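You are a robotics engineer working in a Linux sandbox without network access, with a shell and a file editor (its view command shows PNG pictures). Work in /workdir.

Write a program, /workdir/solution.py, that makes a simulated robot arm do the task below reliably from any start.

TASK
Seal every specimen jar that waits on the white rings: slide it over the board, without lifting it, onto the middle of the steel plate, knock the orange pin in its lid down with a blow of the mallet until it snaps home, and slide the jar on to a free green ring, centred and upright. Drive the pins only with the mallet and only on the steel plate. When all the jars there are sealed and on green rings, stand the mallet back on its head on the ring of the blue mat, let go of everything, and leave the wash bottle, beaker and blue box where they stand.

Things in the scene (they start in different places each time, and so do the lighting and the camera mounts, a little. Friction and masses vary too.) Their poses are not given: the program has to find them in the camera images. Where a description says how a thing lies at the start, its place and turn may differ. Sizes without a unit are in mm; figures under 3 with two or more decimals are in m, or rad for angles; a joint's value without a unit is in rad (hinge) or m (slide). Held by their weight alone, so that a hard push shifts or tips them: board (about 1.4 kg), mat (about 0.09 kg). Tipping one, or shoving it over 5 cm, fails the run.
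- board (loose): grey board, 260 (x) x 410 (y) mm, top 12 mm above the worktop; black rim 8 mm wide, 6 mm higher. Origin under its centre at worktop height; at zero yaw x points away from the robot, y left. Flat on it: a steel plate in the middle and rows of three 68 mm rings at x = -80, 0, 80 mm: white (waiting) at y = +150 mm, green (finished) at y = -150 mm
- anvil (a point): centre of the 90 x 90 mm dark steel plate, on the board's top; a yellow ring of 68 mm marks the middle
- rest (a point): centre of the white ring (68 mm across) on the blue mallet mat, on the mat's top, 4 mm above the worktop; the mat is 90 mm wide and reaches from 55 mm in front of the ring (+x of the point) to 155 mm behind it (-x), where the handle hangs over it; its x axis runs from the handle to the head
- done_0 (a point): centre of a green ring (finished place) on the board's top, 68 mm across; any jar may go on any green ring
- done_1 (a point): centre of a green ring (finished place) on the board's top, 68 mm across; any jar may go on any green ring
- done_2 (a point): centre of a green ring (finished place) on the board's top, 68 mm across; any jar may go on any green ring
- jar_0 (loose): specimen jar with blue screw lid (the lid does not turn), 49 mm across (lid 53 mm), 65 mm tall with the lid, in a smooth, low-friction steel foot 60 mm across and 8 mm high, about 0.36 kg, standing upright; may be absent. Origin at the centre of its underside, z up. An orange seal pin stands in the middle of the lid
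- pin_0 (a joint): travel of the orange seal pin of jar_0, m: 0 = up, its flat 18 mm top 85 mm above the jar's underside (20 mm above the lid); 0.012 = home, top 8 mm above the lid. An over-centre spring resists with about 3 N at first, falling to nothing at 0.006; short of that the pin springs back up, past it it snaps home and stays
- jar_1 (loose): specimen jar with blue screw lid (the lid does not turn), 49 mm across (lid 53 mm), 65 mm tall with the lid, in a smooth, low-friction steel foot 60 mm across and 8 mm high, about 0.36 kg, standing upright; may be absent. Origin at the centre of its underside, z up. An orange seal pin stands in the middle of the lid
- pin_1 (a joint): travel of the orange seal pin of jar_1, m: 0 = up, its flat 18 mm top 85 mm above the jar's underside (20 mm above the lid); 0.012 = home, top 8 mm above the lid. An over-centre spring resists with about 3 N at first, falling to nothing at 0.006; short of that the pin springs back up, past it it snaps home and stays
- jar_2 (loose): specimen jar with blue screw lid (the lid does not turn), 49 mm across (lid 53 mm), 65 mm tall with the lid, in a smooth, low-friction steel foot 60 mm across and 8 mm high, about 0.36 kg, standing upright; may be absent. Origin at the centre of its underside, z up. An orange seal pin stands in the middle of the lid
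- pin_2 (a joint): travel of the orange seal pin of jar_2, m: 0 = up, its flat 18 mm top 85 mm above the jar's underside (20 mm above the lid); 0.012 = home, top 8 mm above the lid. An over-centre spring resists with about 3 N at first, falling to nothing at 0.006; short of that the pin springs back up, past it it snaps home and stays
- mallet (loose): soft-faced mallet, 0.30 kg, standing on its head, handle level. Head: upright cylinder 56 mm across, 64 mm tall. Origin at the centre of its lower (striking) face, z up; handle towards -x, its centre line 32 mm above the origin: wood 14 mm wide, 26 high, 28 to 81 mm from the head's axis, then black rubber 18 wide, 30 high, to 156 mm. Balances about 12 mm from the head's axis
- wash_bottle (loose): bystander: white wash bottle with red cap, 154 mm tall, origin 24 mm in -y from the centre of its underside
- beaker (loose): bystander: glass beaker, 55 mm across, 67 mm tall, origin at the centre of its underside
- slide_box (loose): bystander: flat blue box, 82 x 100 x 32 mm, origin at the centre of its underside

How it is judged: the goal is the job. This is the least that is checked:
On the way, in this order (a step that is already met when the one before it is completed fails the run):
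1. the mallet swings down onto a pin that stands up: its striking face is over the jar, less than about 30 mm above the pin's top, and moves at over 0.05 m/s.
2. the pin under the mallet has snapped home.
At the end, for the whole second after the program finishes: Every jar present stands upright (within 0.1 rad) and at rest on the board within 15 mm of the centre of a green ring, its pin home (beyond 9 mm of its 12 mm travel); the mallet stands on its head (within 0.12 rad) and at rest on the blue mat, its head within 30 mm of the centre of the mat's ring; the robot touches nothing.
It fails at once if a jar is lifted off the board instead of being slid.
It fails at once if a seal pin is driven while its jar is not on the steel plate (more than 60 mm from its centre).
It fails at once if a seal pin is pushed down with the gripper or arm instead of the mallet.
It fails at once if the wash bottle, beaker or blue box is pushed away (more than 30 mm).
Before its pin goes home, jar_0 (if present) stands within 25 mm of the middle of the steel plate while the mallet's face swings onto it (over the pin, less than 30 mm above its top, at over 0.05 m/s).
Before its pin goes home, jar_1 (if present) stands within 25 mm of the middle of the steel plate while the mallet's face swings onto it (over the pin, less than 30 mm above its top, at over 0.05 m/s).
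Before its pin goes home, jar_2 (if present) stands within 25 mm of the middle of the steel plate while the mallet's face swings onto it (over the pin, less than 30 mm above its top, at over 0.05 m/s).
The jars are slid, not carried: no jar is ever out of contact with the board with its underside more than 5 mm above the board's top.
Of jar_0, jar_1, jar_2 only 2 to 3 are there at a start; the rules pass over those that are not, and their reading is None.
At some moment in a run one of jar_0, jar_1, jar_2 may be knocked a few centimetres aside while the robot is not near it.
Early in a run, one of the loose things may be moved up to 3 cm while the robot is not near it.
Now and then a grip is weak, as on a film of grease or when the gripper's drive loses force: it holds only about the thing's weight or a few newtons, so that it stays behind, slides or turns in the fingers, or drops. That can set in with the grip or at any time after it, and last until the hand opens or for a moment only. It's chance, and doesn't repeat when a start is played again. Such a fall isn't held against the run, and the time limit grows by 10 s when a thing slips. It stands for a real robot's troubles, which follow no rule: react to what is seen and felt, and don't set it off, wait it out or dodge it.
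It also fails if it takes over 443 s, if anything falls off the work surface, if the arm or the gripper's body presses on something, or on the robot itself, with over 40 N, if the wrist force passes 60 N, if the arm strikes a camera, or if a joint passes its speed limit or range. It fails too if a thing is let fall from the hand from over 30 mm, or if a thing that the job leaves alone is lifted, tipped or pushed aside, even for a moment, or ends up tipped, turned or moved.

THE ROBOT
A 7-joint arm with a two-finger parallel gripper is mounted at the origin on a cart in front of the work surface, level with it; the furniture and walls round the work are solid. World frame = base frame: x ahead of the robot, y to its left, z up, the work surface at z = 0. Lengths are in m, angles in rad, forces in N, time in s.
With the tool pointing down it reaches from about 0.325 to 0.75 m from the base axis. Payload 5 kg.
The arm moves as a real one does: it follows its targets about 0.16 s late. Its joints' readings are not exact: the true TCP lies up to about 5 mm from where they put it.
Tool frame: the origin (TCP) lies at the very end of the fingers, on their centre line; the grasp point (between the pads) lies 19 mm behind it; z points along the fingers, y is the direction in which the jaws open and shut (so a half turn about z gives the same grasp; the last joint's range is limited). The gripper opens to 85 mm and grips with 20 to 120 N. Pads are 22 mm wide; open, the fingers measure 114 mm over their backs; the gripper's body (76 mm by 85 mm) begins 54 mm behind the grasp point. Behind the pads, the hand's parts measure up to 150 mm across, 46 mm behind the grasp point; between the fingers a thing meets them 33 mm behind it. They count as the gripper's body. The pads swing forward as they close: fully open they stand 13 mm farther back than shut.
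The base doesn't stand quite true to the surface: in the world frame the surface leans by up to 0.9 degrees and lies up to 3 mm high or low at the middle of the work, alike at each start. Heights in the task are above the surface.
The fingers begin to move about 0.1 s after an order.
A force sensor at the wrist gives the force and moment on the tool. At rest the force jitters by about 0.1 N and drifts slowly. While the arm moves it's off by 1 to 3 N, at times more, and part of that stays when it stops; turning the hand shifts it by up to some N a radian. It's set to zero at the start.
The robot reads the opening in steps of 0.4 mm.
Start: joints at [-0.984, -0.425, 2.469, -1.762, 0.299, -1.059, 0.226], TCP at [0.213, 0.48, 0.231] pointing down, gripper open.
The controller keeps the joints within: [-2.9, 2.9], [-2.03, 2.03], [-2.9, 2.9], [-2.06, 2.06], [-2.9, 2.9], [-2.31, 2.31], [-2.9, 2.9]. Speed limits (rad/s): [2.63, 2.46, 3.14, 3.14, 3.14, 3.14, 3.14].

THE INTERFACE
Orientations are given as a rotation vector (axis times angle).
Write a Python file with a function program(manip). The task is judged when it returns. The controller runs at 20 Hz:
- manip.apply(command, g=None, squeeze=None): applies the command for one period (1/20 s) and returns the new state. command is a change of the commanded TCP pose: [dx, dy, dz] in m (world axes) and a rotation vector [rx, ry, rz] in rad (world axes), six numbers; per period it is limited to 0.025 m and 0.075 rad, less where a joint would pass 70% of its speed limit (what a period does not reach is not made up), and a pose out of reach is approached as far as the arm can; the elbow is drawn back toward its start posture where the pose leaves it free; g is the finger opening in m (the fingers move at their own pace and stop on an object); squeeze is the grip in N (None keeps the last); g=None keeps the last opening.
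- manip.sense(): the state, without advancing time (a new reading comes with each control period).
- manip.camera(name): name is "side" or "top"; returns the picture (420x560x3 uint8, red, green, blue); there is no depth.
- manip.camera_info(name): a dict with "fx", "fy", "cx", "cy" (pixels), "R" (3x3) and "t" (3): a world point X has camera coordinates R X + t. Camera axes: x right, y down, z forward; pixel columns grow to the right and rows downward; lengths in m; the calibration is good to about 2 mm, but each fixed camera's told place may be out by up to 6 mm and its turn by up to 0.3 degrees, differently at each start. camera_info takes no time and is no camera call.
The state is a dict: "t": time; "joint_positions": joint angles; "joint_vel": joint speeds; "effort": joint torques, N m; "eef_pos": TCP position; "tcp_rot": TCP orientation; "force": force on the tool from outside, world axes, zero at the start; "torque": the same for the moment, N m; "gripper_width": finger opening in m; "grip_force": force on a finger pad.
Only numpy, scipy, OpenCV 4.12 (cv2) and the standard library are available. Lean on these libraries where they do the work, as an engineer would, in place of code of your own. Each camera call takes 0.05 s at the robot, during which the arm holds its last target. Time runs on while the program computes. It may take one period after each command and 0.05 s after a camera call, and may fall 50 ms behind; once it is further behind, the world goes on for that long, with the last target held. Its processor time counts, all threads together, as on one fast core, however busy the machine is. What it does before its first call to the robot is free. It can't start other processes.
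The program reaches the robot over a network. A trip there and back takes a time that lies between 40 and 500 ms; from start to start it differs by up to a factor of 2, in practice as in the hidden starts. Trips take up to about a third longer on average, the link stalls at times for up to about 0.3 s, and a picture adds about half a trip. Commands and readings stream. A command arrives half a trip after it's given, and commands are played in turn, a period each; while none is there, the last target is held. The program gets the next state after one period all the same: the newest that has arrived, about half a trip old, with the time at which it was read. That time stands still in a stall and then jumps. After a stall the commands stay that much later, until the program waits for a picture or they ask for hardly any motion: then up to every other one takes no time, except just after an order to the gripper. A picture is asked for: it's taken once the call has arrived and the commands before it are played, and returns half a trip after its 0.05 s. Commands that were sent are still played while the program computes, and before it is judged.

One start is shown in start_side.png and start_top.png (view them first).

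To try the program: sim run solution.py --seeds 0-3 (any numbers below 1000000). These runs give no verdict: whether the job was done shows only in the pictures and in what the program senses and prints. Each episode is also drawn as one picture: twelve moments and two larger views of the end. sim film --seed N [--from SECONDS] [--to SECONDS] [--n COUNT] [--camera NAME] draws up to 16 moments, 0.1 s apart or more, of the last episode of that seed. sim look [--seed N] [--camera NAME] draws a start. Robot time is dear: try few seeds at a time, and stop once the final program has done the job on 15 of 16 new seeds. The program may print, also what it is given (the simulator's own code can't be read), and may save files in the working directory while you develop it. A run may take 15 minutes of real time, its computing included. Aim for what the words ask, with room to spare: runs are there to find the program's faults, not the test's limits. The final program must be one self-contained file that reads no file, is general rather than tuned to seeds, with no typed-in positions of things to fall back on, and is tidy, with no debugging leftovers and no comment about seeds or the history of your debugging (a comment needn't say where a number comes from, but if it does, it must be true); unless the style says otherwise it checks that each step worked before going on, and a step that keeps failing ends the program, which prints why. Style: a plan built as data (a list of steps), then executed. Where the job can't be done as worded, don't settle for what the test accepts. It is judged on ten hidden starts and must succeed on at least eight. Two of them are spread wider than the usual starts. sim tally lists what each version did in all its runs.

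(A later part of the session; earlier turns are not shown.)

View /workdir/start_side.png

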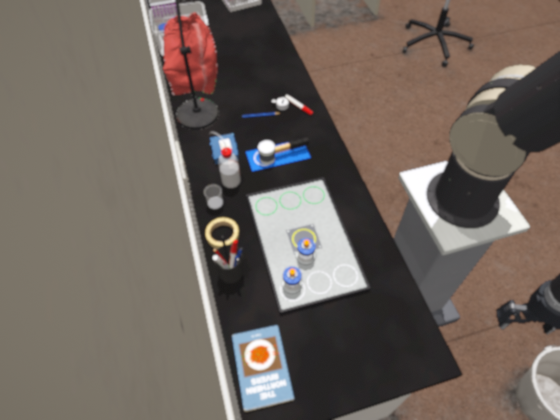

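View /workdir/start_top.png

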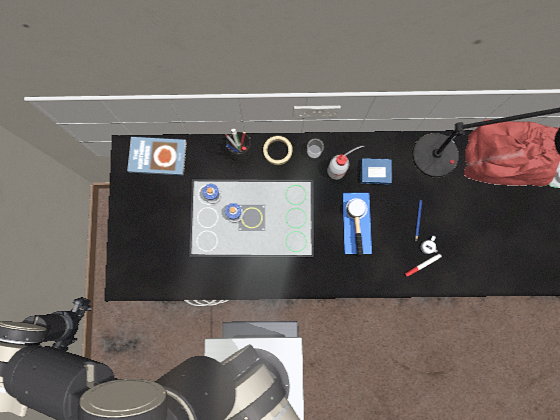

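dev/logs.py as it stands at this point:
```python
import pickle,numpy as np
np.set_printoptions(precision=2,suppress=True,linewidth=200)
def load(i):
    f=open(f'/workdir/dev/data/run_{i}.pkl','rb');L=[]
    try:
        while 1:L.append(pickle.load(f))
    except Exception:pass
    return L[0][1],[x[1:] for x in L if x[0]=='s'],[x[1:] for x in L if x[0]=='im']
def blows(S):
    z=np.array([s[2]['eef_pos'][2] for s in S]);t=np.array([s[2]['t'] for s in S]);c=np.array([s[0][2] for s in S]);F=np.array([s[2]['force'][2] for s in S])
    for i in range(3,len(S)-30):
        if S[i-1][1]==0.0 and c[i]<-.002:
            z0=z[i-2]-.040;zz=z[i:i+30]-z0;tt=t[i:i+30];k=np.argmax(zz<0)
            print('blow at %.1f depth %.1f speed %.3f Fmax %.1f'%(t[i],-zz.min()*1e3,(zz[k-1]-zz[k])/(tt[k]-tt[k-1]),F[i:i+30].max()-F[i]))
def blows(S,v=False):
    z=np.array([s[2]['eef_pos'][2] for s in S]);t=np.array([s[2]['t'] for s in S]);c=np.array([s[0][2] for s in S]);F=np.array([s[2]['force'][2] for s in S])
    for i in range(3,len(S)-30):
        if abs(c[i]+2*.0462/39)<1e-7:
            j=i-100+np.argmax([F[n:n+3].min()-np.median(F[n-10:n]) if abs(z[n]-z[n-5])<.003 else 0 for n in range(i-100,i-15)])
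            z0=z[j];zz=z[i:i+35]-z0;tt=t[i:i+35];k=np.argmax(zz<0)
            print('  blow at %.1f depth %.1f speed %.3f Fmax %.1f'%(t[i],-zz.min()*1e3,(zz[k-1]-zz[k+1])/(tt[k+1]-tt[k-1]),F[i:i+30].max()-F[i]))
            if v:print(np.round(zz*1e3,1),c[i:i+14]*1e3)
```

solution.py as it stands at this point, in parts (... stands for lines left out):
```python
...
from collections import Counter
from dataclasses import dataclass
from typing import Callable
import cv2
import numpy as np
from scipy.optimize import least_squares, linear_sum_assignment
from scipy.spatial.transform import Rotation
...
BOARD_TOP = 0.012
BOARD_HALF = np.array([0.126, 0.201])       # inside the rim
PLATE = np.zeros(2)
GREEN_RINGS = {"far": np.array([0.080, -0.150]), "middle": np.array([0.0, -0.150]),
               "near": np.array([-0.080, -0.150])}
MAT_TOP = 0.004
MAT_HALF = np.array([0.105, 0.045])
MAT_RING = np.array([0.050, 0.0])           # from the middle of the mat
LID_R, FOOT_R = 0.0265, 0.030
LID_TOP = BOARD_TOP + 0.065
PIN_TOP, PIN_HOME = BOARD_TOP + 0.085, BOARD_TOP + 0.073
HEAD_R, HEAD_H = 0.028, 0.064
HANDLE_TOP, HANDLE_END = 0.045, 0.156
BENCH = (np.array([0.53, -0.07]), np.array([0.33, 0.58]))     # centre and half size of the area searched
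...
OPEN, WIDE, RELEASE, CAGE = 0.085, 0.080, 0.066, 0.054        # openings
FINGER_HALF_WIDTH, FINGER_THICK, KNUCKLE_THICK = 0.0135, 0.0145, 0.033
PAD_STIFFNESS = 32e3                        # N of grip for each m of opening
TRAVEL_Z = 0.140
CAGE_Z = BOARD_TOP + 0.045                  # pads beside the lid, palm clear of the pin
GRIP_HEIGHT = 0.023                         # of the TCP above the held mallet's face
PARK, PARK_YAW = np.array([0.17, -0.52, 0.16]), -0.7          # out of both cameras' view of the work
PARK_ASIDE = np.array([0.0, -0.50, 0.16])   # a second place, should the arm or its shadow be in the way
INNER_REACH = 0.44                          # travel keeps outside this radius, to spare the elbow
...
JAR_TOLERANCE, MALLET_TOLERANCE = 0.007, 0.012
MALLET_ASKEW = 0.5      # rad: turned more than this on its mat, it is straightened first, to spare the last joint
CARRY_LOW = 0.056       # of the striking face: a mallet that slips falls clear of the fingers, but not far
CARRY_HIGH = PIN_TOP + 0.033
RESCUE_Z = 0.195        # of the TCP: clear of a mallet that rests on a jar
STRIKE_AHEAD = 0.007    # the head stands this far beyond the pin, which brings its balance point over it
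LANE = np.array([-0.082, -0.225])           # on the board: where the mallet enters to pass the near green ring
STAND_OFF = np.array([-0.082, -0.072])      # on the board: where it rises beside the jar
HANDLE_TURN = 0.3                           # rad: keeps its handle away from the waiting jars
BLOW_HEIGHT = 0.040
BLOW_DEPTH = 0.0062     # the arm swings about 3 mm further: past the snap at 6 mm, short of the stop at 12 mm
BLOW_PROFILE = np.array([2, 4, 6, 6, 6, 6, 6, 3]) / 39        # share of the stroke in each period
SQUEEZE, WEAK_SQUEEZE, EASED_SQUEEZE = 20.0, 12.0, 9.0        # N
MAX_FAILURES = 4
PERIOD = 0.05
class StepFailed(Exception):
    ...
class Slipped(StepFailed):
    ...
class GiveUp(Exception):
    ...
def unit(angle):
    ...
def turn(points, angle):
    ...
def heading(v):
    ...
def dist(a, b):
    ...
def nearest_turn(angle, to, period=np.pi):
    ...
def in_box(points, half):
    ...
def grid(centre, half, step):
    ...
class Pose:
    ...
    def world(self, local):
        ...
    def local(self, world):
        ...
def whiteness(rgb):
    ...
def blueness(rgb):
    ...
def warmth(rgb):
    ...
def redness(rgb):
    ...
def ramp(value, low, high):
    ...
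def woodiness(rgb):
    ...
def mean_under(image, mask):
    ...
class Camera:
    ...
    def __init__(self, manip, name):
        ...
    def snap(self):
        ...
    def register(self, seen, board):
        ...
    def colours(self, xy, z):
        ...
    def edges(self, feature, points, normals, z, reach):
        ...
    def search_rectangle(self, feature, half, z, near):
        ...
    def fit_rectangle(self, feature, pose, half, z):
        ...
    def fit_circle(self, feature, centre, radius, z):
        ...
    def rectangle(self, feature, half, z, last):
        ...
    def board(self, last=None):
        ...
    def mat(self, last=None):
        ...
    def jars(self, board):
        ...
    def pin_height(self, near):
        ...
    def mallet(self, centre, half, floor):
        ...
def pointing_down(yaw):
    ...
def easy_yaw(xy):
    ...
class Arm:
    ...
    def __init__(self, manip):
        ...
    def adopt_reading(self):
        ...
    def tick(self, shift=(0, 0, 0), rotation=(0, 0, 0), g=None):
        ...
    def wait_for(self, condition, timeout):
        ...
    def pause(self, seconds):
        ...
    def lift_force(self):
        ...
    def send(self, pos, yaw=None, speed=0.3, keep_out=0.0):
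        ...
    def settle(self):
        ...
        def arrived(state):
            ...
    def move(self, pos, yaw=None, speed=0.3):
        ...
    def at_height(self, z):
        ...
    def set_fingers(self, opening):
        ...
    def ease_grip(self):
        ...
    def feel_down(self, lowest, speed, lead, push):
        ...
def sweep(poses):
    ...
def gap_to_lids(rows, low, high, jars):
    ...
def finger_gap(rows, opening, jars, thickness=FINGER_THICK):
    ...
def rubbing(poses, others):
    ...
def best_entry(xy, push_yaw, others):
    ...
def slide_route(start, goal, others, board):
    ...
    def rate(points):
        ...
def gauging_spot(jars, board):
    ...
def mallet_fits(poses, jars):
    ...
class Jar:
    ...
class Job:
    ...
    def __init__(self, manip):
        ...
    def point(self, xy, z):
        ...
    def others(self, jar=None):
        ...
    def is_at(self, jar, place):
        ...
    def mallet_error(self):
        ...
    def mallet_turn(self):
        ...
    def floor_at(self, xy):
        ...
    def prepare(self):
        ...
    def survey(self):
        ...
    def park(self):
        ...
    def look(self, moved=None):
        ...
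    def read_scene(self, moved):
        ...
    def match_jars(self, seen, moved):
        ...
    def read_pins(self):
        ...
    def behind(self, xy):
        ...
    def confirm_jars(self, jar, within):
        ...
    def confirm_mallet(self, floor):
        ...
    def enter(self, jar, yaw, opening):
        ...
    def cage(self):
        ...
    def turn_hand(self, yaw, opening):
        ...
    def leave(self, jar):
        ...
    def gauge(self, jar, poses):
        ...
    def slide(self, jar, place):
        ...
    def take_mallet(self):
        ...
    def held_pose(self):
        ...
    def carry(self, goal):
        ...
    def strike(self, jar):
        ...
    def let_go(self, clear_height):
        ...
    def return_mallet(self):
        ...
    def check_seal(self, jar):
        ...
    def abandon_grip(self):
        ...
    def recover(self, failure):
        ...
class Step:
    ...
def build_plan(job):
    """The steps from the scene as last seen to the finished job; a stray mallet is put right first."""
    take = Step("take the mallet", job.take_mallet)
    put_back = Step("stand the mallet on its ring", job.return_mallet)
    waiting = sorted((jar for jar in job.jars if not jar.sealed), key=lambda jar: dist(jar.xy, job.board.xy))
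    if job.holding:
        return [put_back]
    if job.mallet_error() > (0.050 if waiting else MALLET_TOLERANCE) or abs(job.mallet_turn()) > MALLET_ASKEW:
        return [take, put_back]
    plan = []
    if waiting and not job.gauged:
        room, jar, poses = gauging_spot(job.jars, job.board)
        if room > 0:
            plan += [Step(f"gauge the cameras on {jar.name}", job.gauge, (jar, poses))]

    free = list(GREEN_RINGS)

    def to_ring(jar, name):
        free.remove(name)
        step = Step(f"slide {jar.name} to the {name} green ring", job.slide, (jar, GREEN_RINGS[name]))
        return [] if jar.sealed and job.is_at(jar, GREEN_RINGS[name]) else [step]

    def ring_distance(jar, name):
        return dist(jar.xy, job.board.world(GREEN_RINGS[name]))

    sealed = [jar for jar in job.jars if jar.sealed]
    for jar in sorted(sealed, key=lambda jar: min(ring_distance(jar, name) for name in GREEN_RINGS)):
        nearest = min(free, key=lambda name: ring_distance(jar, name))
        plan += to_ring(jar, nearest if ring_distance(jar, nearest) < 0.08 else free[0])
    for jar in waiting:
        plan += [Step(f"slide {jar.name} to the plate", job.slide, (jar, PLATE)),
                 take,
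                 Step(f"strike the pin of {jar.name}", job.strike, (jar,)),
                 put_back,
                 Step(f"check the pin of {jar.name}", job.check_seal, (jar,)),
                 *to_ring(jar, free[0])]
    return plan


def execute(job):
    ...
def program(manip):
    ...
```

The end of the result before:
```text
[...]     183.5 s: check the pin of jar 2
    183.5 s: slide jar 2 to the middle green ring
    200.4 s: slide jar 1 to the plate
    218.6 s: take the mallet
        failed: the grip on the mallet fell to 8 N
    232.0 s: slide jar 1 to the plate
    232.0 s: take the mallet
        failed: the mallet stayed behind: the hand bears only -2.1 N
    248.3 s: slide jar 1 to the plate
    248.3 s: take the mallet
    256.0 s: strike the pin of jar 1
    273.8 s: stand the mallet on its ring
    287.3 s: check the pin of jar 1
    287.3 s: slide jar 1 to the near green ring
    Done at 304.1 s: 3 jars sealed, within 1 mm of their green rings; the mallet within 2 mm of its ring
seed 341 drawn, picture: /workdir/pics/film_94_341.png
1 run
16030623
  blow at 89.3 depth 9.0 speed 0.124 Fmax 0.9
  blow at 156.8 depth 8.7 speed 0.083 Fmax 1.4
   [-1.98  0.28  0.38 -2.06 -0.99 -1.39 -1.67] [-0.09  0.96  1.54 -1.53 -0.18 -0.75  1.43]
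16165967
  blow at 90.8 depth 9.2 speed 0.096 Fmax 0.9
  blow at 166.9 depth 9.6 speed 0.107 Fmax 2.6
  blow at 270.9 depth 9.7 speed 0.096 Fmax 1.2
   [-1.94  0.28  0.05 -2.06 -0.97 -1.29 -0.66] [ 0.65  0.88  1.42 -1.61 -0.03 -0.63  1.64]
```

```bash
cd /workdir/dev; python3 - <<'F'
from logs import *
import glob
_,S,I=load(16165967)
last=None
for c,g,s in S:
    if (222<s['t']<226.5 or 236.5<s['t']<243) and (last is None or s['t']-last>.14):
        last=s['t'];print(round(s['t'],2),g,np.round(np.array(s['eef_pos'])*1e3,1),np.array(s['force']),np.array(s['torque']),round(s['gripper_width']*1e3,1),round(s['grip_force'],1))
for f in sorted(glob.glob('data/run_*')):
    _,S,I=load(f[9:-4]);F=np.array([s[2]['force'][2] for s in S]);G=np.array([s[2]['grip_force'] for s in S]);z=np.array([s[2]['eef_pos'][2] for s in S]);c=np.array([s[0][2] for s in S]);W=[]
    for i,s in enumerate(S):
        if s[1]==.054 and z[i]<.035:
            e=F[i-5:i].mean();j=i+np.argmax(c[i:]>0);k=j+np.argmax(z[j:]>z[i]+.0087)+6
            W.append((round(e-F[j-3:j].mean(),1),round(e-F[k-3:k+2].mean(),1)))
    print(f,[tuple(map(float,w)) for w in W])
F
```

```text
222.04 None [ 494.8 -240.2  140.4] [ 0.52 -0.37  0.17] [ 0.01 -0.   -0.02] 85.0 0.0
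222.23 None [ 494.3 -240.4  139.9] [ 1.1  -0.25  0.34] [ 0.02  0.01 -0.05] 85.0 0.0
222.38 None [ 494.2 -240.4  139.8] [ 0.93 -0.06  0.33] [ 0.02 -0.01 -0.05] 85.0 0.0
222.54 None [ 494.3 -240.3  139.8] [ 0.93 -0.04  0.32] [ 0.01 -0.01 -0.05] 85.0 0.0
222.68 None [ 494.7 -240.4  138.3] [0.57 0.21 0.5 ] [ 0.   -0.02 -0.04] 85.0 0.0
222.82 None [ 494.6 -240.8  131.8] [ 1.16 -0.57  0.59] [ 0.   -0.01 -0.04] 85.0 0.0
222.98 None [ 494.5 -240.1  119. ] [ 1.   -0.13  0.02] [ 0.02 -0.   -0.03] 85.0 0.0
223.13 None [ 494.4 -239.8  103.5] [ 1.12 -0.17  0.01] [ 0.   -0.01 -0.02] 85.0 0.0
223.29 None [ 494.4 -239.9   85.6] [ 0.54 -1.43  0.4 ] [ 0.01  0.   -0.03] 85.0 0.0
223.43 None [ 494.4 -239.8   69.3] [1.55 0.41 1.02] [ 0.01 -0.01 -0.03] 85.0 0.0
223.62 None [ 494.3 -239.6   49.2] [ 1.14  1.06 -0.26] [ 0.   -0.01 -0.04] 85.0 0.0
223.78 None [ 494.3 -239.6   37.2] [ 0.87  0.13 -0.28] [ 0.   -0.01 -0.03] 85.0 0.0
223.94 None [ 494.3 -239.6   29.4] [ 0.11 -0.1  -0.7 ] [ 0.   -0.02 -0.04] 85.0 0.0
224.14 None [ 494.6 -240.2   27.6] [0.4  0.13 0.19] [-0.   -0.01 -0.02] 85.0 0.0
224.28 None [ 494.7 -240.4   27.6] [ 0.51 -0.21 -0.04] [ 0.01 -0.   -0.01] 85.0 0.0
224.43 None [ 494.6 -240.5   27.5] [ 0.41 -0.11  0.07] [-0.   -0.   -0.03] 85.0 0.0
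224.59 None [ 494.6 -240.3   27.5] [ 0.43 -0.26  0.09] [ 0.   -0.01 -0.01] 85.0 0.0
224.74 None [ 494.5 -240.1   27.2] [ 0.52 -0.13  0.06] [ 0.   -0.   -0.03] 85.0 0.0
224.89 None [ 494.5 -240.    27. ] [ 0.54  0.04 -0.06] [-0.01 -0.01 -0.03] 69.2 0.0
225.08 None [ 494.5 -240.1   27. ] [-4.16  2.22 20.21] [0.7  0.91 0.01] 55.6 18.0
225.23 None [ 494.5 -240.    27. ] [0.37 0.44 0.96] [ 0.19  0.09 -0.03] 55.6 22.8
225.38 None [ 494.5 -240.    27. ] [ 0.43  0.03 -0.41] [ 0.07  0.02 -0.03] 55.9 6.0
225.53 None [ 494.5 -240.    27. ] [ 0.45  0.08 -0.42] [ 0.08  0.04 -0.03] 55.9 5.9
225.69 None [ 494.3 -239.3   27.6] [ 0.89 -0.47 -0.78] [-0.07 -0.05 -0.03] 55.9 5.6
225.88 None [ 494.8 -239.6   30.9] [ 0.14  0.75 -0.04] [ 0.18  0.05 -0.03] 55.9 5.7
226.04 None [ 494.4 -240.2   31.2] [0.93 0.36 0.51] [ 0.14  0.01 -0.03] 55.9 5.6
226.19 None [ 494.4 -240.2   31. ] [ 0.8  -0.42  0.74] [ 0.04  0.02 -0.04] 55.9 5.5
226.33 None [ 494.4 -240.1   30.9] [ 0.62 -0.77  0.59] [-0.08 -0.   -0.03] 55.9 5.3
226.47 None [ 494.4 -240.1   30.9] [ 0.86 -0.81  0.49] [-0.08  0.01 -0.03] 55.9 5.5
236.55 None [ 494.  -238.2  114.1] [ 0.75 -0.67 -0.19] [ 0.   -0.01 -0.01] 85.0 0.0
236.71 None [ 494.  -238.1   97.1] [ 0.62 -0.17 -0.14] [ 0.01 -0.01 -0.02] 85.0 0.0
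236.86 None [ 493.9 -238.1   79.8] [ 1.56 -1.43 -0.35] [ 0.   -0.   -0.02] 85.0 0.0
237.01 None [ 493.9 -238.    62.8] [ 1.33 -1.06  0.31] [ 0.02  0.   -0.02] 85.0 0.0
237.15 None [ 493.9 -237.9   48.5] [-0.12 -0.01  0.7 ] [ 0.01 -0.   -0.03] 85.0 0.0
237.3 None [ 493.8 -237.8   36.7] [ 0.99 -0.05  0.97] [ 0.02 -0.   -0.03] 85.0 0.0
237.44 None [ 493.8 -237.9   29.9] [ 0.29 -0.6  -0.69] [-0.   -0.   -0.04] 85.0 0.0
237.6 None [ 494.  -238.2   27.6] [ 0.93 -0.22 -0.1 ] [ 0.   -0.   -0.04] 85.0 0.0
237.74 None [ 494.3 -238.6   27.6] [ 0.67 -0.25 -0.08] [-0.   -0.01 -0.03] 85.0 0.0
237.91 None [ 494.1 -238.8   27.5] [ 0.77 -0.17 -0.16] [-0.01 -0.01 -0.04] 85.0 0.0
238.05 None [ 494.2 -238.7   27.5] [ 0.77 -0.37  0.01] [-0.   -0.   -0.04] 85.0 0.0
238.2 None [ 494.1 -238.5   27.3] [ 0.9  -0.28  0.04] [ 0.   -0.01 -0.04] 85.0 0.0
238.41 None [ 494.  -238.3   27. ] [ 0.66 -0.35 -0.1 ] [ 0.   -0.01 -0.03] 76.0 0.0
238.56 None [ 494.1 -238.3   27. ] [-5.1   2.92 25.25] [0.78 1.07 0.03] 55.6 19.3
238.76 None [ 494.1 -238.3   27. ] [-4.29  2.36 20.12] [0.72 0.95 0.01] 55.6 18.1
238.91 None [ 494.1 -238.3   27. ] [-4.34  2.33 20.17] [0.73 0.95 0.01] 55.6 18.1
239.08 None [ 494.  -238.3   27. ] [0.5  0.15 0.57] [ 0.18  0.1  -0.04] 55.6 22.8
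239.26 None [ 493.4 -236.8   28.9] [ 1.35 -0.23 -2.3 ] [-0.02 -0.   -0.03] 55.6 21.6
239.4 None [ 494.1 -237.4   34.9] [ 0.4   0.64 -1.98] [ 0.09  0.03 -0.03] 55.2 21.6
239.54 None [ 494.4 -239.4   38. ] [ 1.02  0.16 -1.22] [ 0.1  -0.02 -0.05] 55.2 21.5
239.71 None [ 494.1 -238.7   37.3] [ 1.58 -0.83  0.87] [-0.1  -0.2  -0.03] 55.2 22.0
239.86 None [ 493.9 -238.2   36.6] [ 1.57 -1.64  2.34] [-0.2  -0.16 -0.02] 55.2 22.4
240.0 None [ 493.8 -238.1   36.6] [ 1.55 -1.41  1.81] [-0.2  -0.12 -0.03] 55.2 22.4
240.15 None [ 493.8 -238.1   36.6] [ 1.46 -1.6   1.49] [-0.23 -0.12 -0.02] 55.2 22.3
240.3 None [ 493.8 -238.1   36.6] [ 1.35 -1.6   1.21] [-0.2  -0.09 -0.02] 55.2 22.3
240.44 None [ 493.8 -238.1   36.6] [ 1.33 -1.5   1.25] [-0.19 -0.08 -0.02] 55.2 22.3
240.66 None [ 493.8 -238.1   36.6] [ 1.3  -1.53  1.12] [-0.21 -0.08 -0.02] 55.2 22.3
240.82 None [ 493.8 -238.1   36.6] [ 1.27 -1.61  1.05] [-0.2  -0.07 -0.02] 55.2 22.3
240.96 None [ 493.8 -238.1   36.6] [ 1.3  -1.61  1.03] [-0.21 -0.08 -0.01] 55.2 22.3
241.15 None [ 493.8 -238.    36.6] [ 1.   -0.67 -1.27] [-0.07 -0.02 -0.03] 55.6 16.1
241.33 None [ 493.8 -238.    36.6] [ 0.96 -0.83 -1.16] [-0.08 -0.02 -0.03] 55.6 16.0
241.49 None [ 493.8 -238.    36.6] [ 1.01 -0.85 -1.2 ] [-0.08 -0.03 -0.03] 55.6 16.0
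241.65 None [ 493.8 -238.    36.6] [ 0.97 -0.89 -1.09] [-0.07 -0.02 -0.04] 55.6 16.0
241.81 None [ 493.8 -238.    36.6] [ 1.01 -0.86 -1.23] [-0.09 -0.02 -0.03] 55.6 16.0
241.96 None [ 493.8 -238.    36.6] [ 0.97 -0.78 -1.11] [-0.08 -0.02 -0.04] 55.6 16.0
242.1 None [ 493.8 -238.    36.6] [ 0.98 -0.89 -1.25] [-0.09 -0.02 -0.02] 55.6 16.0
242.28 None [ 493.8 -238.    36.6] [ 0.71 -0.35 -2.43] [ 0.02 -0.01 -0.04] 55.6 9.1
242.46 None [ 493.8 -238.    36.6] [ 0.67 -0.28 -2.43] [ 0.01  0.01 -0.03] 55.6 9.1
242.6 None [ 493.8 -238.    36.6] [ 0.65 -0.35 -2.45] [ 0.01  0.01 -0.04] 55.6 9.1
242.75 None [ 493.8 -238.    36.6] [ 0.69 -0.33 -2.51] [ 0.01 -0.   -0.04] 55.6 9.1
242.9 None [ 493.8 -238.    36.6] [ 0.76 -0.39 -2.42] [ 0.02  0.   -0.03] 55.6 9.1
data/run_16030623.pkl [(-13.4, 3.1), (-12.8, 3.2), (-9.4, 3.3)]
data/run_16075558.pkl [(-7.4, 2.8), (-4.7, 3.3), (-7.1, 2.9), (-7.1, 3.7)]
data/run_16080330.pkl []
data/run_16149811.pkl [(-21.2, 2.6), (-17.0, 3.2), (-17.7, 3.1)]
data/run_16165967.pkl [(-20.1, 2.9), (-21.5, 2.9), (-14.0, 2.9), (-20.5, -0.5), (-21.9, -1.4), (-14.1, 3.0)]
data/run_16239161.pkl []
data/run_16299845.pkl [(-10.2, 3.2), (-9.2, 3.1)]
data/run_16366417.pkl [(-10.0, 2.8), (-6.0, 3.1), (-4.2, 3.2), (-7.9, 3.2)]
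data/run_16399412.pkl []
data/run_16442618.pkl []
data/run_16458937.pkl []
data/run_16468152.pkl [(-13.5, 3.0), (-10.5, 2.9), (-8.0, 3.3)]
data/run_16472785.pkl [(-6.6, 3.0), (-6.6, 2.8), (-6.8, 2.8)]
```

```bash
cd /workdir && python3 - <<'E'
exec(open('dev/ed.py').read())
rep(''' or abs(job.mallet_turn()) > MALLET_ASKEW:
        return [take''',''':
        return [take''')
rep('''job.gauge, (jar, poses))]
''','''job.gauge, (jar, poses))]
    if abs(job.mallet_turn()) > MALLET_ASKEW:
        plan += [take, put_back]
''')
save()
E
diff dev/solution_v10.py solution.py
cat > dev/batch.sh <<'E'
cd /workdir; sim run solution.py --seeds $1 | tee dev/final_$1.txt | grep -v -e ' s: slide' -e ' s: take' -e ' s: str' -e ' s: stand' -e ' s: check' -e ' s: gauge' -e printed
E
bash dev/batch.sh 500-503
```

```text
44a45
> MALLET_ASKEW = 0.5      # rad: turned more than this on its mat, it is straightened first, to spare the last joint
183,185c184,188
<     def search_rectangle(self, feature, half, z):
<         step = 0.006
<         xy = grid(*BENCH, step)
---
>     def search_rectangle(self, feature, half, z, near):
>         """The rough pose of the rectangle that stands out most, near a given pose or anywhere on the bench."""
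>         step, radius = 0.006, np.hypot(*half) + 0.03
>         xy = grid(near.xy, radius + 0.04, step) if near else grid(*BENCH, step)
>         yaws = near.yaw + np.linspace(-0.42, 0.42, 15) if near else np.arange(-np.pi / 2, np.pi / 2, 0.06)
187c190
<         offsets = grid(0, np.hypot(*half) + 0.03, step)
---
>         offsets = grid(0, radius, step)
189c192
<         for yaw in np.arange(-np.pi / 2, np.pi / 2, 0.06):
---
>         for yaw in yaws:
219,220c222,225
<         return (last and self.fit_rectangle(feature, last, half, z)) or \
<             self.fit_rectangle(feature, self.search_rectangle(feature, half, z), half, z)
---
>         for near in [last, None] if last else [None]:
>             if pose := self.fit_rectangle(feature, self.search_rectangle(feature, half, z, near), half, z):
>                 return pose
>         return None
533a539,542
>     def mallet_turn(self):
>         """The turn that would bring the mallet's handle over the mat."""
>         return nearest_turn(self.mat.yaw - self.mallet.yaw, 0.0, 2 * np.pi)
> 
724c733
<         to_turn = nearest_turn(self.mat.yaw - mallet.yaw, 0.0, 2 * np.pi)
---
>         to_turn = self.mallet_turn()
799a809,810
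>         if abs(self.mallet_turn()) > MALLET_ASKEW:
>             raise StepFailed("the mallet's handle is not over the mat")
854a866,867
>     if abs(job.mallet_turn()) > MALLET_ASKEW:
>         plan += [take, put_back]
seed 500: ran (178.34 s, 1.97 s of it while the program computed)
  peaks (forces smoothed over 0.04 s; joint_speed as a share of its limit): {'wrist_N': 28.24, 'joint_speed': 0.6}
    Done at 176.7 s: 2 jars sealed, within 2 mm of their green rings; the mallet within 1 mm of its ring
seed 501: ran (292.77 s, 3.0 s of it while the program computed)
  peaks (forces smoothed over 0.04 s; joint_speed as a share of its limit): {'wrist_N': 35.0, 'joint_speed': 0.59}
        failed: a jar is no longer where it was seen
        jar 1 is found 46 mm from where it was left
        jar 2 is found 8 mm from where it was left
        failed: the mallet stayed behind: the hand bears only -1.7 N
    Done at 291.1 s: 3 jars sealed, within 1 mm of their green rings; the mallet within 3 mm of its ring
seed 502: ran (333.58 s, 3.47 s of it while the program computed)
  peaks (forces smoothed over 0.04 s; joint_speed as a share of its limit): {'wrist_N': 33.37, 'joint_speed': 0.61}
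        failed: a jar is no longer where it was seen
        jar 1 is found 47 mm from where it was left
        failed: the mallet stayed behind: the hand bears only -0.7 N
        failed: the grip on the mallet fell to 0 N
    Done at 331.9 s: 3 jars sealed, within 2 mm of their green rings; the mallet within 2 mm of its ring
seed 503: ran (165.07 s, 1.93 s of it while the program computed)
  peaks (forces smoothed over 0.04 s; joint_speed as a share of its limit): {'wrist_N': 31.6, 'joint_speed': 0.68}
        jar 1 is found 48 mm from where it was left
    Done at 163.5 s: 2 jars sealed, within 2 mm of their green rings; the mallet within 2 mm of its ring
seed 500 drawn, picture: /workdir/pics/film_98_500.png
seed 501 drawn, picture: /workdir/pics/film_98_501.png
seed 502 drawn, picture: /workdir/pics/film_98_502.png
seed 503 drawn, picture: /workdir/pics/film_98_503.png
4 run
```

```bash
cd /workdir && sed -n '/seed 502: ran/,/seed 503: ran/p' dev/final_500-503.txt
```

View /workdir/pics/film_98_502.png

```text
seed 502: ran (333.58 s, 3.47 s of it while the program computed)
  peaks (forces smoothed over 0.04 s; joint_speed as a share of its limit): {'wrist_N': 33.37, 'joint_speed': 0.61}
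  printed:
     13.3 s: gauge the cameras on jar 1
     31.4 s: slide jar 1 to the plate
     46.1 s: take the mallet
     54.4 s: strike the pin of jar 1
        failed: a jar is no longer where it was seen
     57.4 s: stand the mallet on its ring
        jar 1 is found 47 mm from where it was left
     70.2 s: slide jar 1 to the plate
     89.3 s: take the mallet
     97.4 s: strike the pin of jar 1
    115.4 s: stand the mallet on its ring
    129.2 s: check the pin of jar 1
    129.2 s: slide jar 1 to the far green ring
    146.2 s: slide jar 3 to the plate
    163.1 s: take the mallet
    171.2 s: strike the pin of jar 3
    190.0 s: stand the mallet on its ring
    204.1 s: check the pin of jar 3
    204.1 s: slide jar 3 to the middle green ring
    220.3 s: slide jar 2 to the plate
    237.8 s: take the mallet
        failed: the mallet stayed behind: the hand bears only -0.7 N
    257.7 s: slide jar 2 to the plate
    257.7 s: take the mallet
    265.9 s: strike the pin of jar 2
        failed: the grip on the mallet fell to 0 N
    273.1 s: slide jar 2 to the plate
    273.1 s: take the mallet
    281.2 s: strike the pin of jar 2
    301.3 s: stand the mallet on its ring
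    315.4 s: check the pin of jar 2
    315.4 s: slide jar 2 to the near green ring
    Done at 331.9 s: 3 jars sealed, within 2 mm of their green rings; the mallet within 2 mm of its ring
seed 503: ran (165.07 s, 1.93 s of it while the program computed)
```

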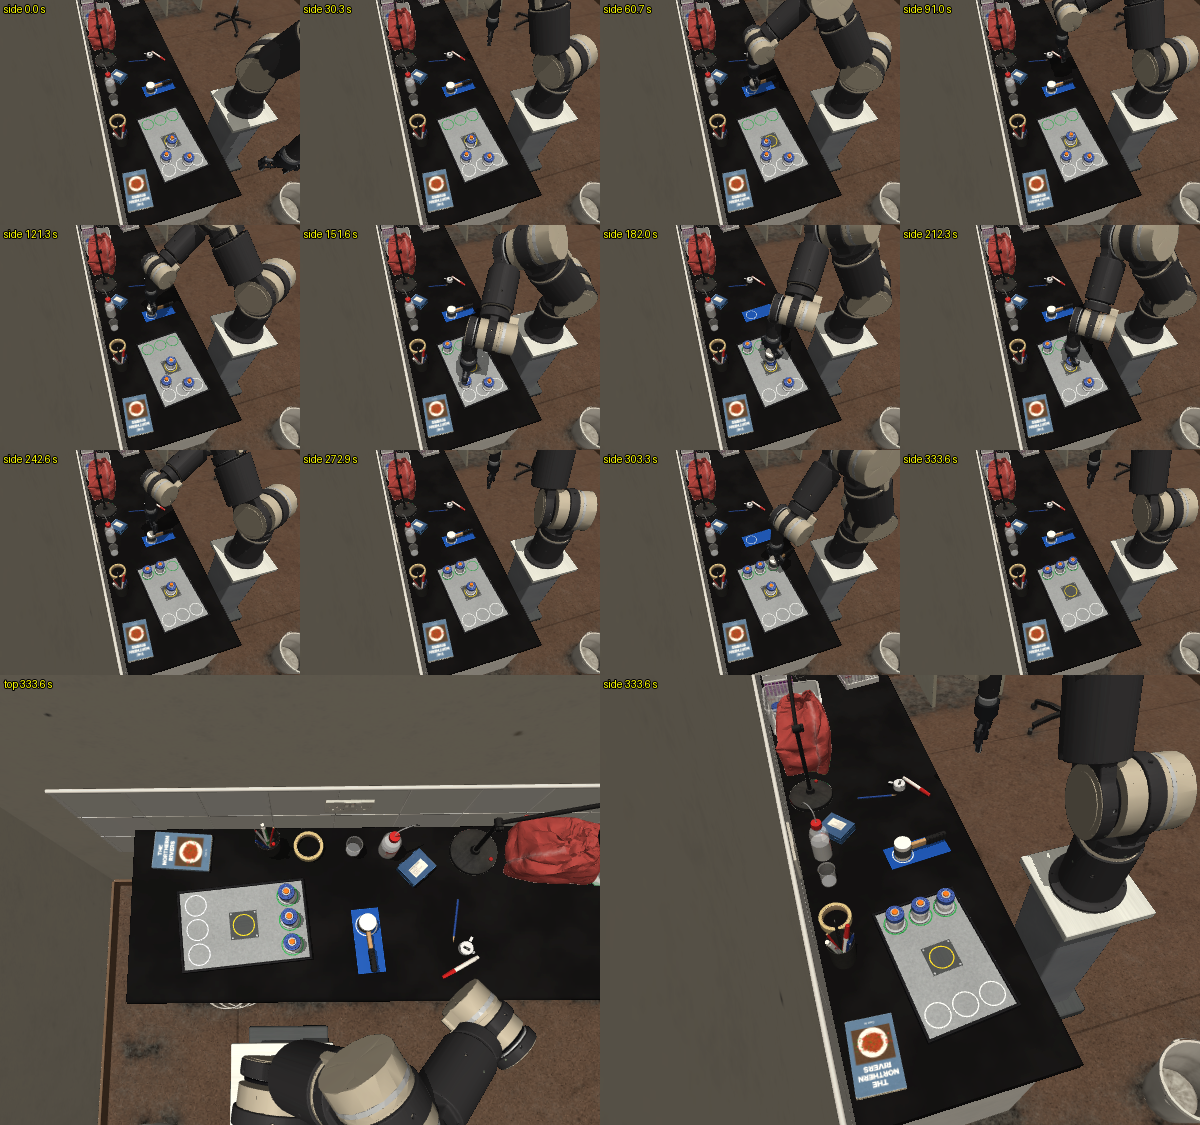

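```bash
cd /workdir && bash dev/batch.sh 504-509
```

```text
seed 504: ran (222.86 s, 2.51 s of it while the program computed)
  peaks (forces smoothed over 0.04 s; joint_speed as a share of its limit): {'wrist_N': 26.88, 'joint_speed': 0.65}
        jar 1 is found 37 mm from where it was left
    Done at 221.3 s: 3 jars sealed, within 1 mm of their green rings; the mallet within 1 mm of its ring
seed 505: ran (237.9 s, 2.6 s of it while the program computed)
  peaks (forces smoothed over 0.04 s; joint_speed as a share of its limit): {'wrist_N': 23.74, 'joint_speed': 0.64}
        jar 3 is found 35 mm from where it was left
    Done at 236.4 s: 3 jars sealed, within 1 mm of their green rings; the mallet within 2 mm of its ring
seed 506: ran (241.08 s, 2.9 s of it while the program computed)
  peaks (forces smoothed over 0.04 s; joint_speed as a share of its limit): {'wrist_N': 27.88, 'joint_speed': 0.62}
        failed: a jar is no longer where it was seen
        jar 1 is found 12 mm from where it was left
        jar 3 is found 34 mm from where it was left
    Done at 239.6 s: 3 jars sealed, within 1 mm of their green rings; the mallet within 1 mm of its ring
seed 507: ran (172.27 s, 2.16 s of it while the program computed)
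  peaks (forces smoothed over 0.04 s; joint_speed as a share of its limit): {'wrist_N': 17.97, 'joint_speed': 0.66}
        failed: a jar is no longer where it was seen
        jar 1 is found 37 mm from where it was left
    Done at 170.7 s: 2 jars sealed, within 1 mm of their green rings; the mallet within 2 mm of its ring
seed 508: ran (161.26 s, 2.01 s of it while the program computed)
  peaks (forces smoothed over 0.04 s; joint_speed as a share of its limit): {'wrist_N': 23.79, 'joint_speed': 0.6}
    Done at 159.7 s: 2 jars sealed, within 2 mm of their green rings; the mallet within 2 mm of its ring
seed 509: ran (256.35 s, 2.65 s of it while the program computed)
  peaks (forces smoothed over 0.04 s; joint_speed as a share of its limit): {'wrist_N': 26.16, 'joint_speed': 0.57}
        jar 3 is found 62 mm from where it was left
    Done at 254.7 s: 3 jars sealed, within 3 mm of their green rings; the mallet within 2 mm of its ring
seed 504 drawn, picture: /workdir/pics/film_104_504.png
seed 505 drawn, picture: /workdir/pics/film_104_505.png
seed 506 drawn, picture: /workdir/pics/film_104_506.png
seed 507 drawn, picture: /workdir/pics/film_104_507.png
seed 508 drawn, picture: /workdir/pics/film_104_508.png
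seed 509 drawn, picture: /workdir/pics/film_104_509.png
6 run
```

```bash
cd /workdir && bash dev/batch.sh 510-515
```

```text
seed 510: ran (246.26 s, 2.83 s of it while the program computed)
  peaks (forces smoothed over 0.04 s; joint_speed as a share of its limit): {'wrist_N': 24.39, 'joint_speed': 0.61}
        jar 2 is found 62 mm from where it was left
        failed: the grip on the mallet fell to 12 N
    Done at 244.7 s: 3 jars sealed, within 1 mm of their green rings; the mallet within 1 mm of its ring
seed 511: ran (241.97 s, 2.61 s of it while the program computed)
  peaks (forces smoothed over 0.04 s; joint_speed as a share of its limit): {'wrist_N': 17.49, 'joint_speed': 0.62}
    Done at 240.4 s: 3 jars sealed, within 2 mm of their green rings; the mallet within 2 mm of its ring
seed 512: ran (206.91 s, 2.33 s of it while the program computed)
  peaks (forces smoothed over 0.04 s; joint_speed as a share of its limit): {'wrist_N': 25.62, 'joint_speed': 0.6}
        failed: a jar is no longer where it was seen
        jar 1 is found 50 mm from where it was left
    Done at 205.4 s: 2 jars sealed, within 2 mm of their green rings; the mallet within 1 mm of its ring
seed 513: ran (221.92 s, 2.63 s of it while the program computed)
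  peaks (forces smoothed over 0.04 s; joint_speed as a share of its limit): {'wrist_N': 25.96, 'joint_speed': 0.62}
    Done at 220.4 s: 3 jars sealed, within 1 mm of their green rings; the mallet within 1 mm of its ring
seed 514: ran (220.3 s, 2.55 s of it while the program computed)
  peaks (forces smoothed over 0.04 s; joint_speed as a share of its limit): {'wrist_N': 28.69, 'joint_speed': 0.64}
    Done at 218.8 s: 3 jars sealed, within 2 mm of their green rings; the mallet within 0 mm of its ring
seed 515: ran (246.42 s, 2.77 s of it while the program computed)
  peaks (forces smoothed over 0.04 s; joint_speed as a share of its limit): {'wrist_N': 30.39, 'joint_speed': 0.69}
        failed: the jar stands 34 mm off
    Done at 244.8 s: 3 jars sealed, within 2 mm of their green rings; the mallet within 0 mm of its ring
seed 510 drawn, picture: /workdir/pics/film_110_510.png
seed 511 drawn, picture: /workdir/pics/film_110_511.png
seed 512 drawn, picture: /workdir/pics/film_110_512.png
seed 513 drawn, picture: /workdir/pics/film_110_513.png
seed 514 drawn, picture: /workdir/pics/film_110_514.png
seed 515 drawn, picture: /workdir/pics/film_110_515.png
6 run
```

```bash
cd /workdir && python3 - <<'E'
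import cv2,glob,numpy as np
t=[]
for s in range(500,516):
    i=cv2.imread(sorted(glob.glob(f'pics/film_*_{s}.png'))[-1])
    a=np.hstack([i[800:1030,160:470],i[795:1025,820:1050]]).copy();cv2.putText(a,str(s),(4,18),0,.6,(0,255,255),2);t.append(a)
t+= [t[0]*0]*2
cv2.imwrite('dev/a.png',np.vstack([np.hstack(t[k:k+3]) for k in range(0,18,3)]))
E
sim tally | tail -45; grep -n -B3 -A3 'stands 34' dev/final_510-515.txt; python3 -m pyflakes solution.py 2>&1 | head; grep -n -i -e seed -e DEV -e 'open(' solution.py
```

View /workdir/dev/a.png

```text
versions 1-1: 1 runs
version 2, dev/probe2.py: 1 runs, on seeds 0; peak wrist force 60 N, highest fall 0 mm, largest shift of a thing to be left alone 0 mm
version 3, dev/grab.py: 16 runs, on seeds 1-16; peak wrist force 0 N, highest fall 0 mm, largest shift of a thing to be left alone 0 mm
version 4, dev/exp3.py: 1 runs, on seeds 0; peak wrist force 3 N, highest fall 0 mm, largest shift of a thing to be left alone 0 mm
version 5, dev/exp3.py: 1 runs, on seeds 0; peak wrist force 46 N, highest fall 0 mm, largest shift of a thing to be left alone 0 mm
version 6, dev/devsol.py: 2 runs, on seeds 1-2; peak wrist force 42 N, highest fall 0 mm, largest shift of a thing to be left alone 0 mm
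version 7, dev/devsol.py: 4 runs, on seeds 2-5; peak wrist force 30 N, highest fall 0 mm, largest shift of a thing to be left alone 0 mm
version 8, dev/devsol.py: 4 runs, on seeds 6-9; peak wrist force 34 N, highest fall 0 mm, largest shift of a thing to be left alone 0 mm
version 9, dev/devinj.py: 2 runs, on seeds 10-11; peak wrist force 28 N, highest fall 7 mm, largest shift of a thing to be left alone 0 mm
version 10, solution.py: 11 runs, on seeds 100-110; peak wrist force 35 N, highest fall 0 mm, largest shift of a thing to be left alone 0 mm
version 11, dev/grab2.py: 49 runs, on seeds 109,300-347; peak wrist force 0 N, highest fall 0 mm, largest shift of a thing to be left alone 0 mm
version 12, dev/devsol.py: 2 runs, on seeds 109,341; peak wrist force 31 N, highest fall 0 mm, largest shift of a thing to be left alone 0 mm
version 13, solution.py as it stands: 16 runs, on seeds 500-515; peak wrist force 35 N, highest fall 0 mm, largest shift of a thing to be left alone 0 mm
123-  printed:
124-     13.3 s: gauge the cameras on jar 2
125-     29.9 s: slide jar 2 to the plate
126:        failed: the jar stands 34 mm off
127-     42.9 s: slide jar 2 to the plate
128-     55.8 s: take the mallet
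129-     63.8 s: strike the pin of jar 2
```

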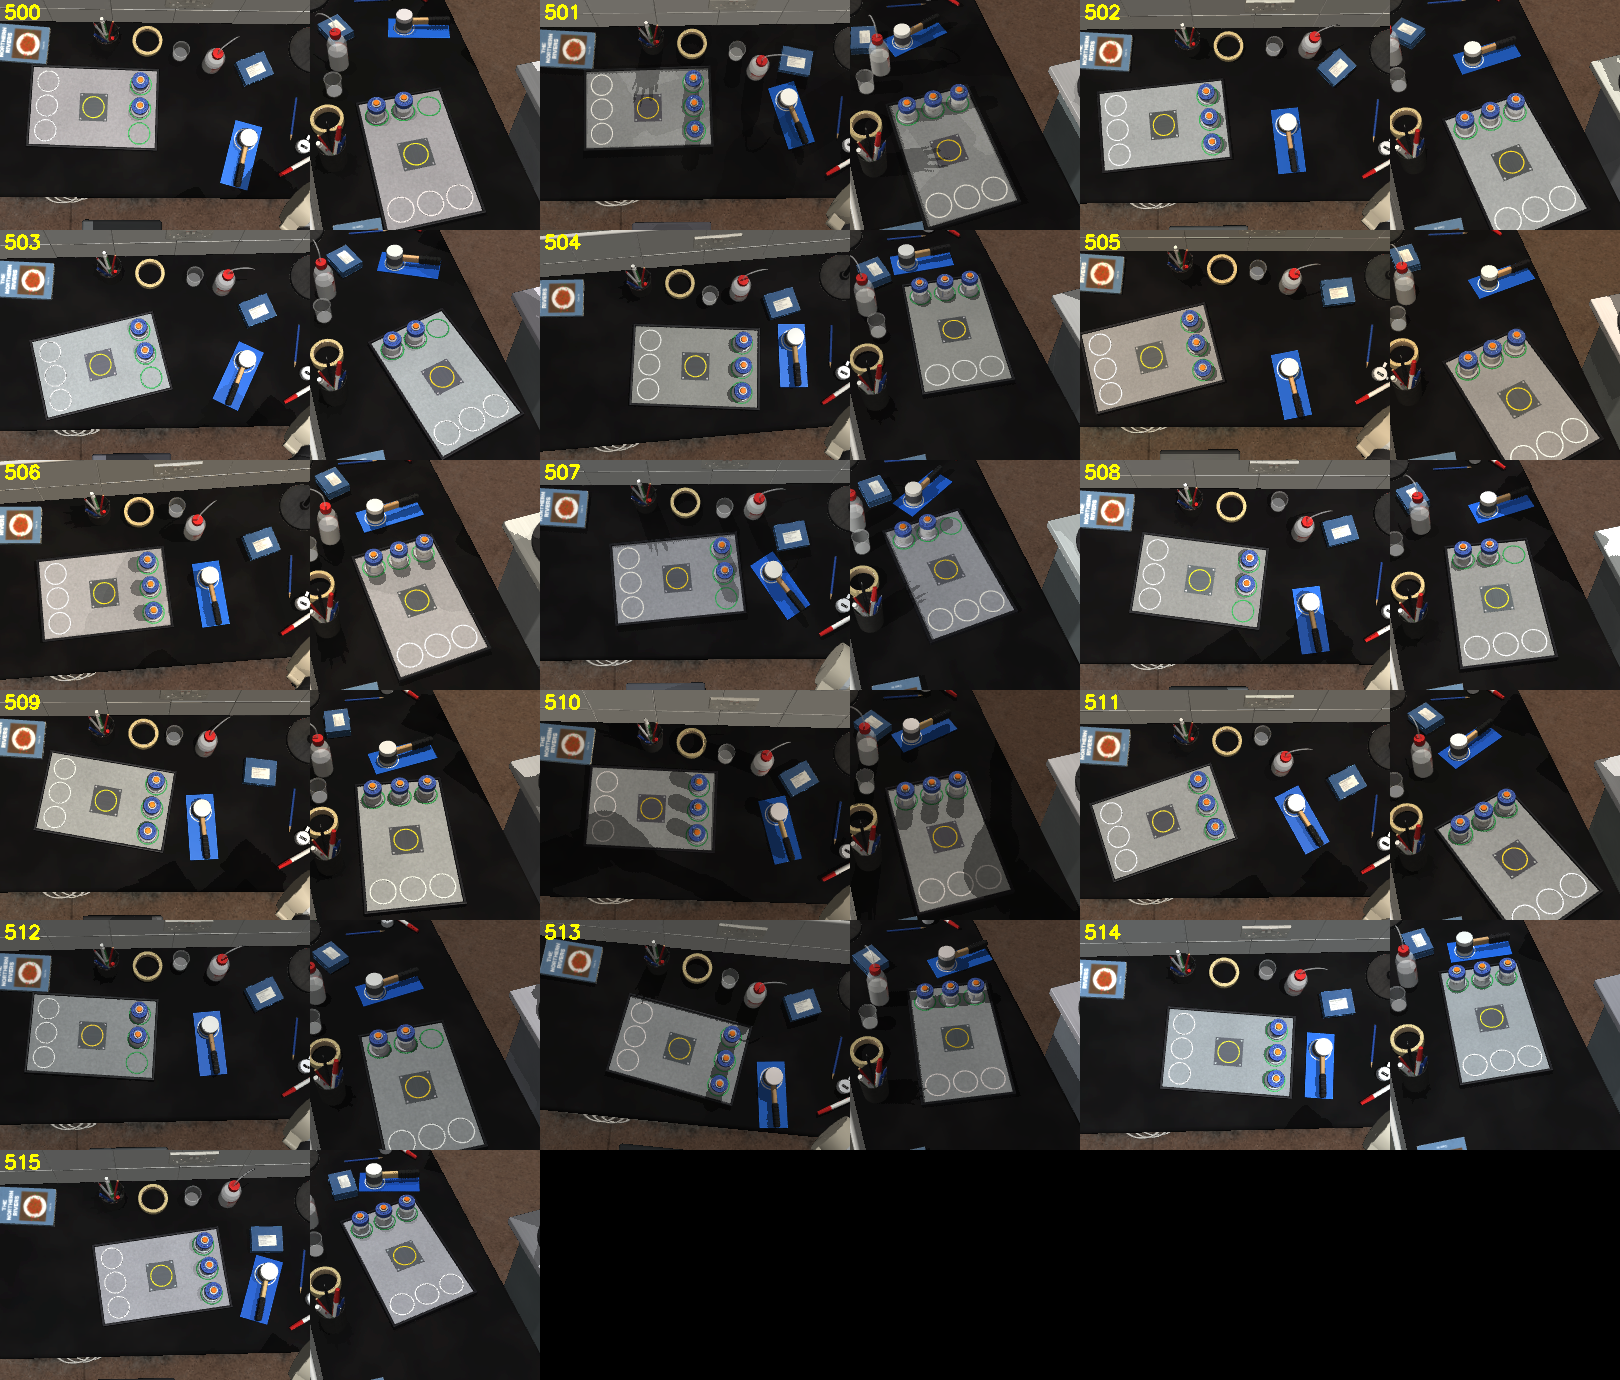

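```bash
cd /workdir && cat dev/final_*.txt | awk '/: ran/{s=$2} /take the mallet/{getline n; if(n~/stand the mallet/)print s,"take+put back",$1}'; cat dev/final_*.txt | awk '/: ran/{s=$2} /failed|is found/{print s,$0}'; grep -B1 'fell to 12' dev/final_510-515.txt; python3 -c "import ast;ast.parse(open('solution.py').read())"; wc -l solution.py
```

```text
501:         failed: a jar is no longer where it was seen
501:         jar 1 is found 46 mm from where it was left
501:         jar 2 is found 8 mm from where it was left
501:         failed: the mallet stayed behind: the hand bears only -1.7 N
502:         failed: a jar is no longer where it was seen
502:         jar 1 is found 47 mm from where it was left
502:         failed: the mallet stayed behind: the hand bears only -0.7 N
502:         failed: the grip on the mallet fell to 0 N
503:         jar 1 is found 48 mm from where it was left
504:         jar 1 is found 37 mm from where it was left
505:         jar 3 is found 35 mm from where it was left
506:         failed: a jar is no longer where it was seen
506:         jar 1 is found 12 mm from where it was left
506:         jar 3 is found 34 mm from where it was left
507:         failed: a jar is no longer where it was seen
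507:         jar 1 is found 37 mm from where it was left
509:         jar 3 is found 62 mm from where it was left
510:         jar 2 is found 62 mm from where it was left
510:         failed: the grip on the mallet fell to 12 N
512:         failed: a jar is no longer where it was seen
512:         jar 1 is found 50 mm from where it was left
515:         failed: the jar stands 34 mm off
     44.1 s: take the mallet
        failed: the grip on the mallet fell to 12 N
925 solution.py
```

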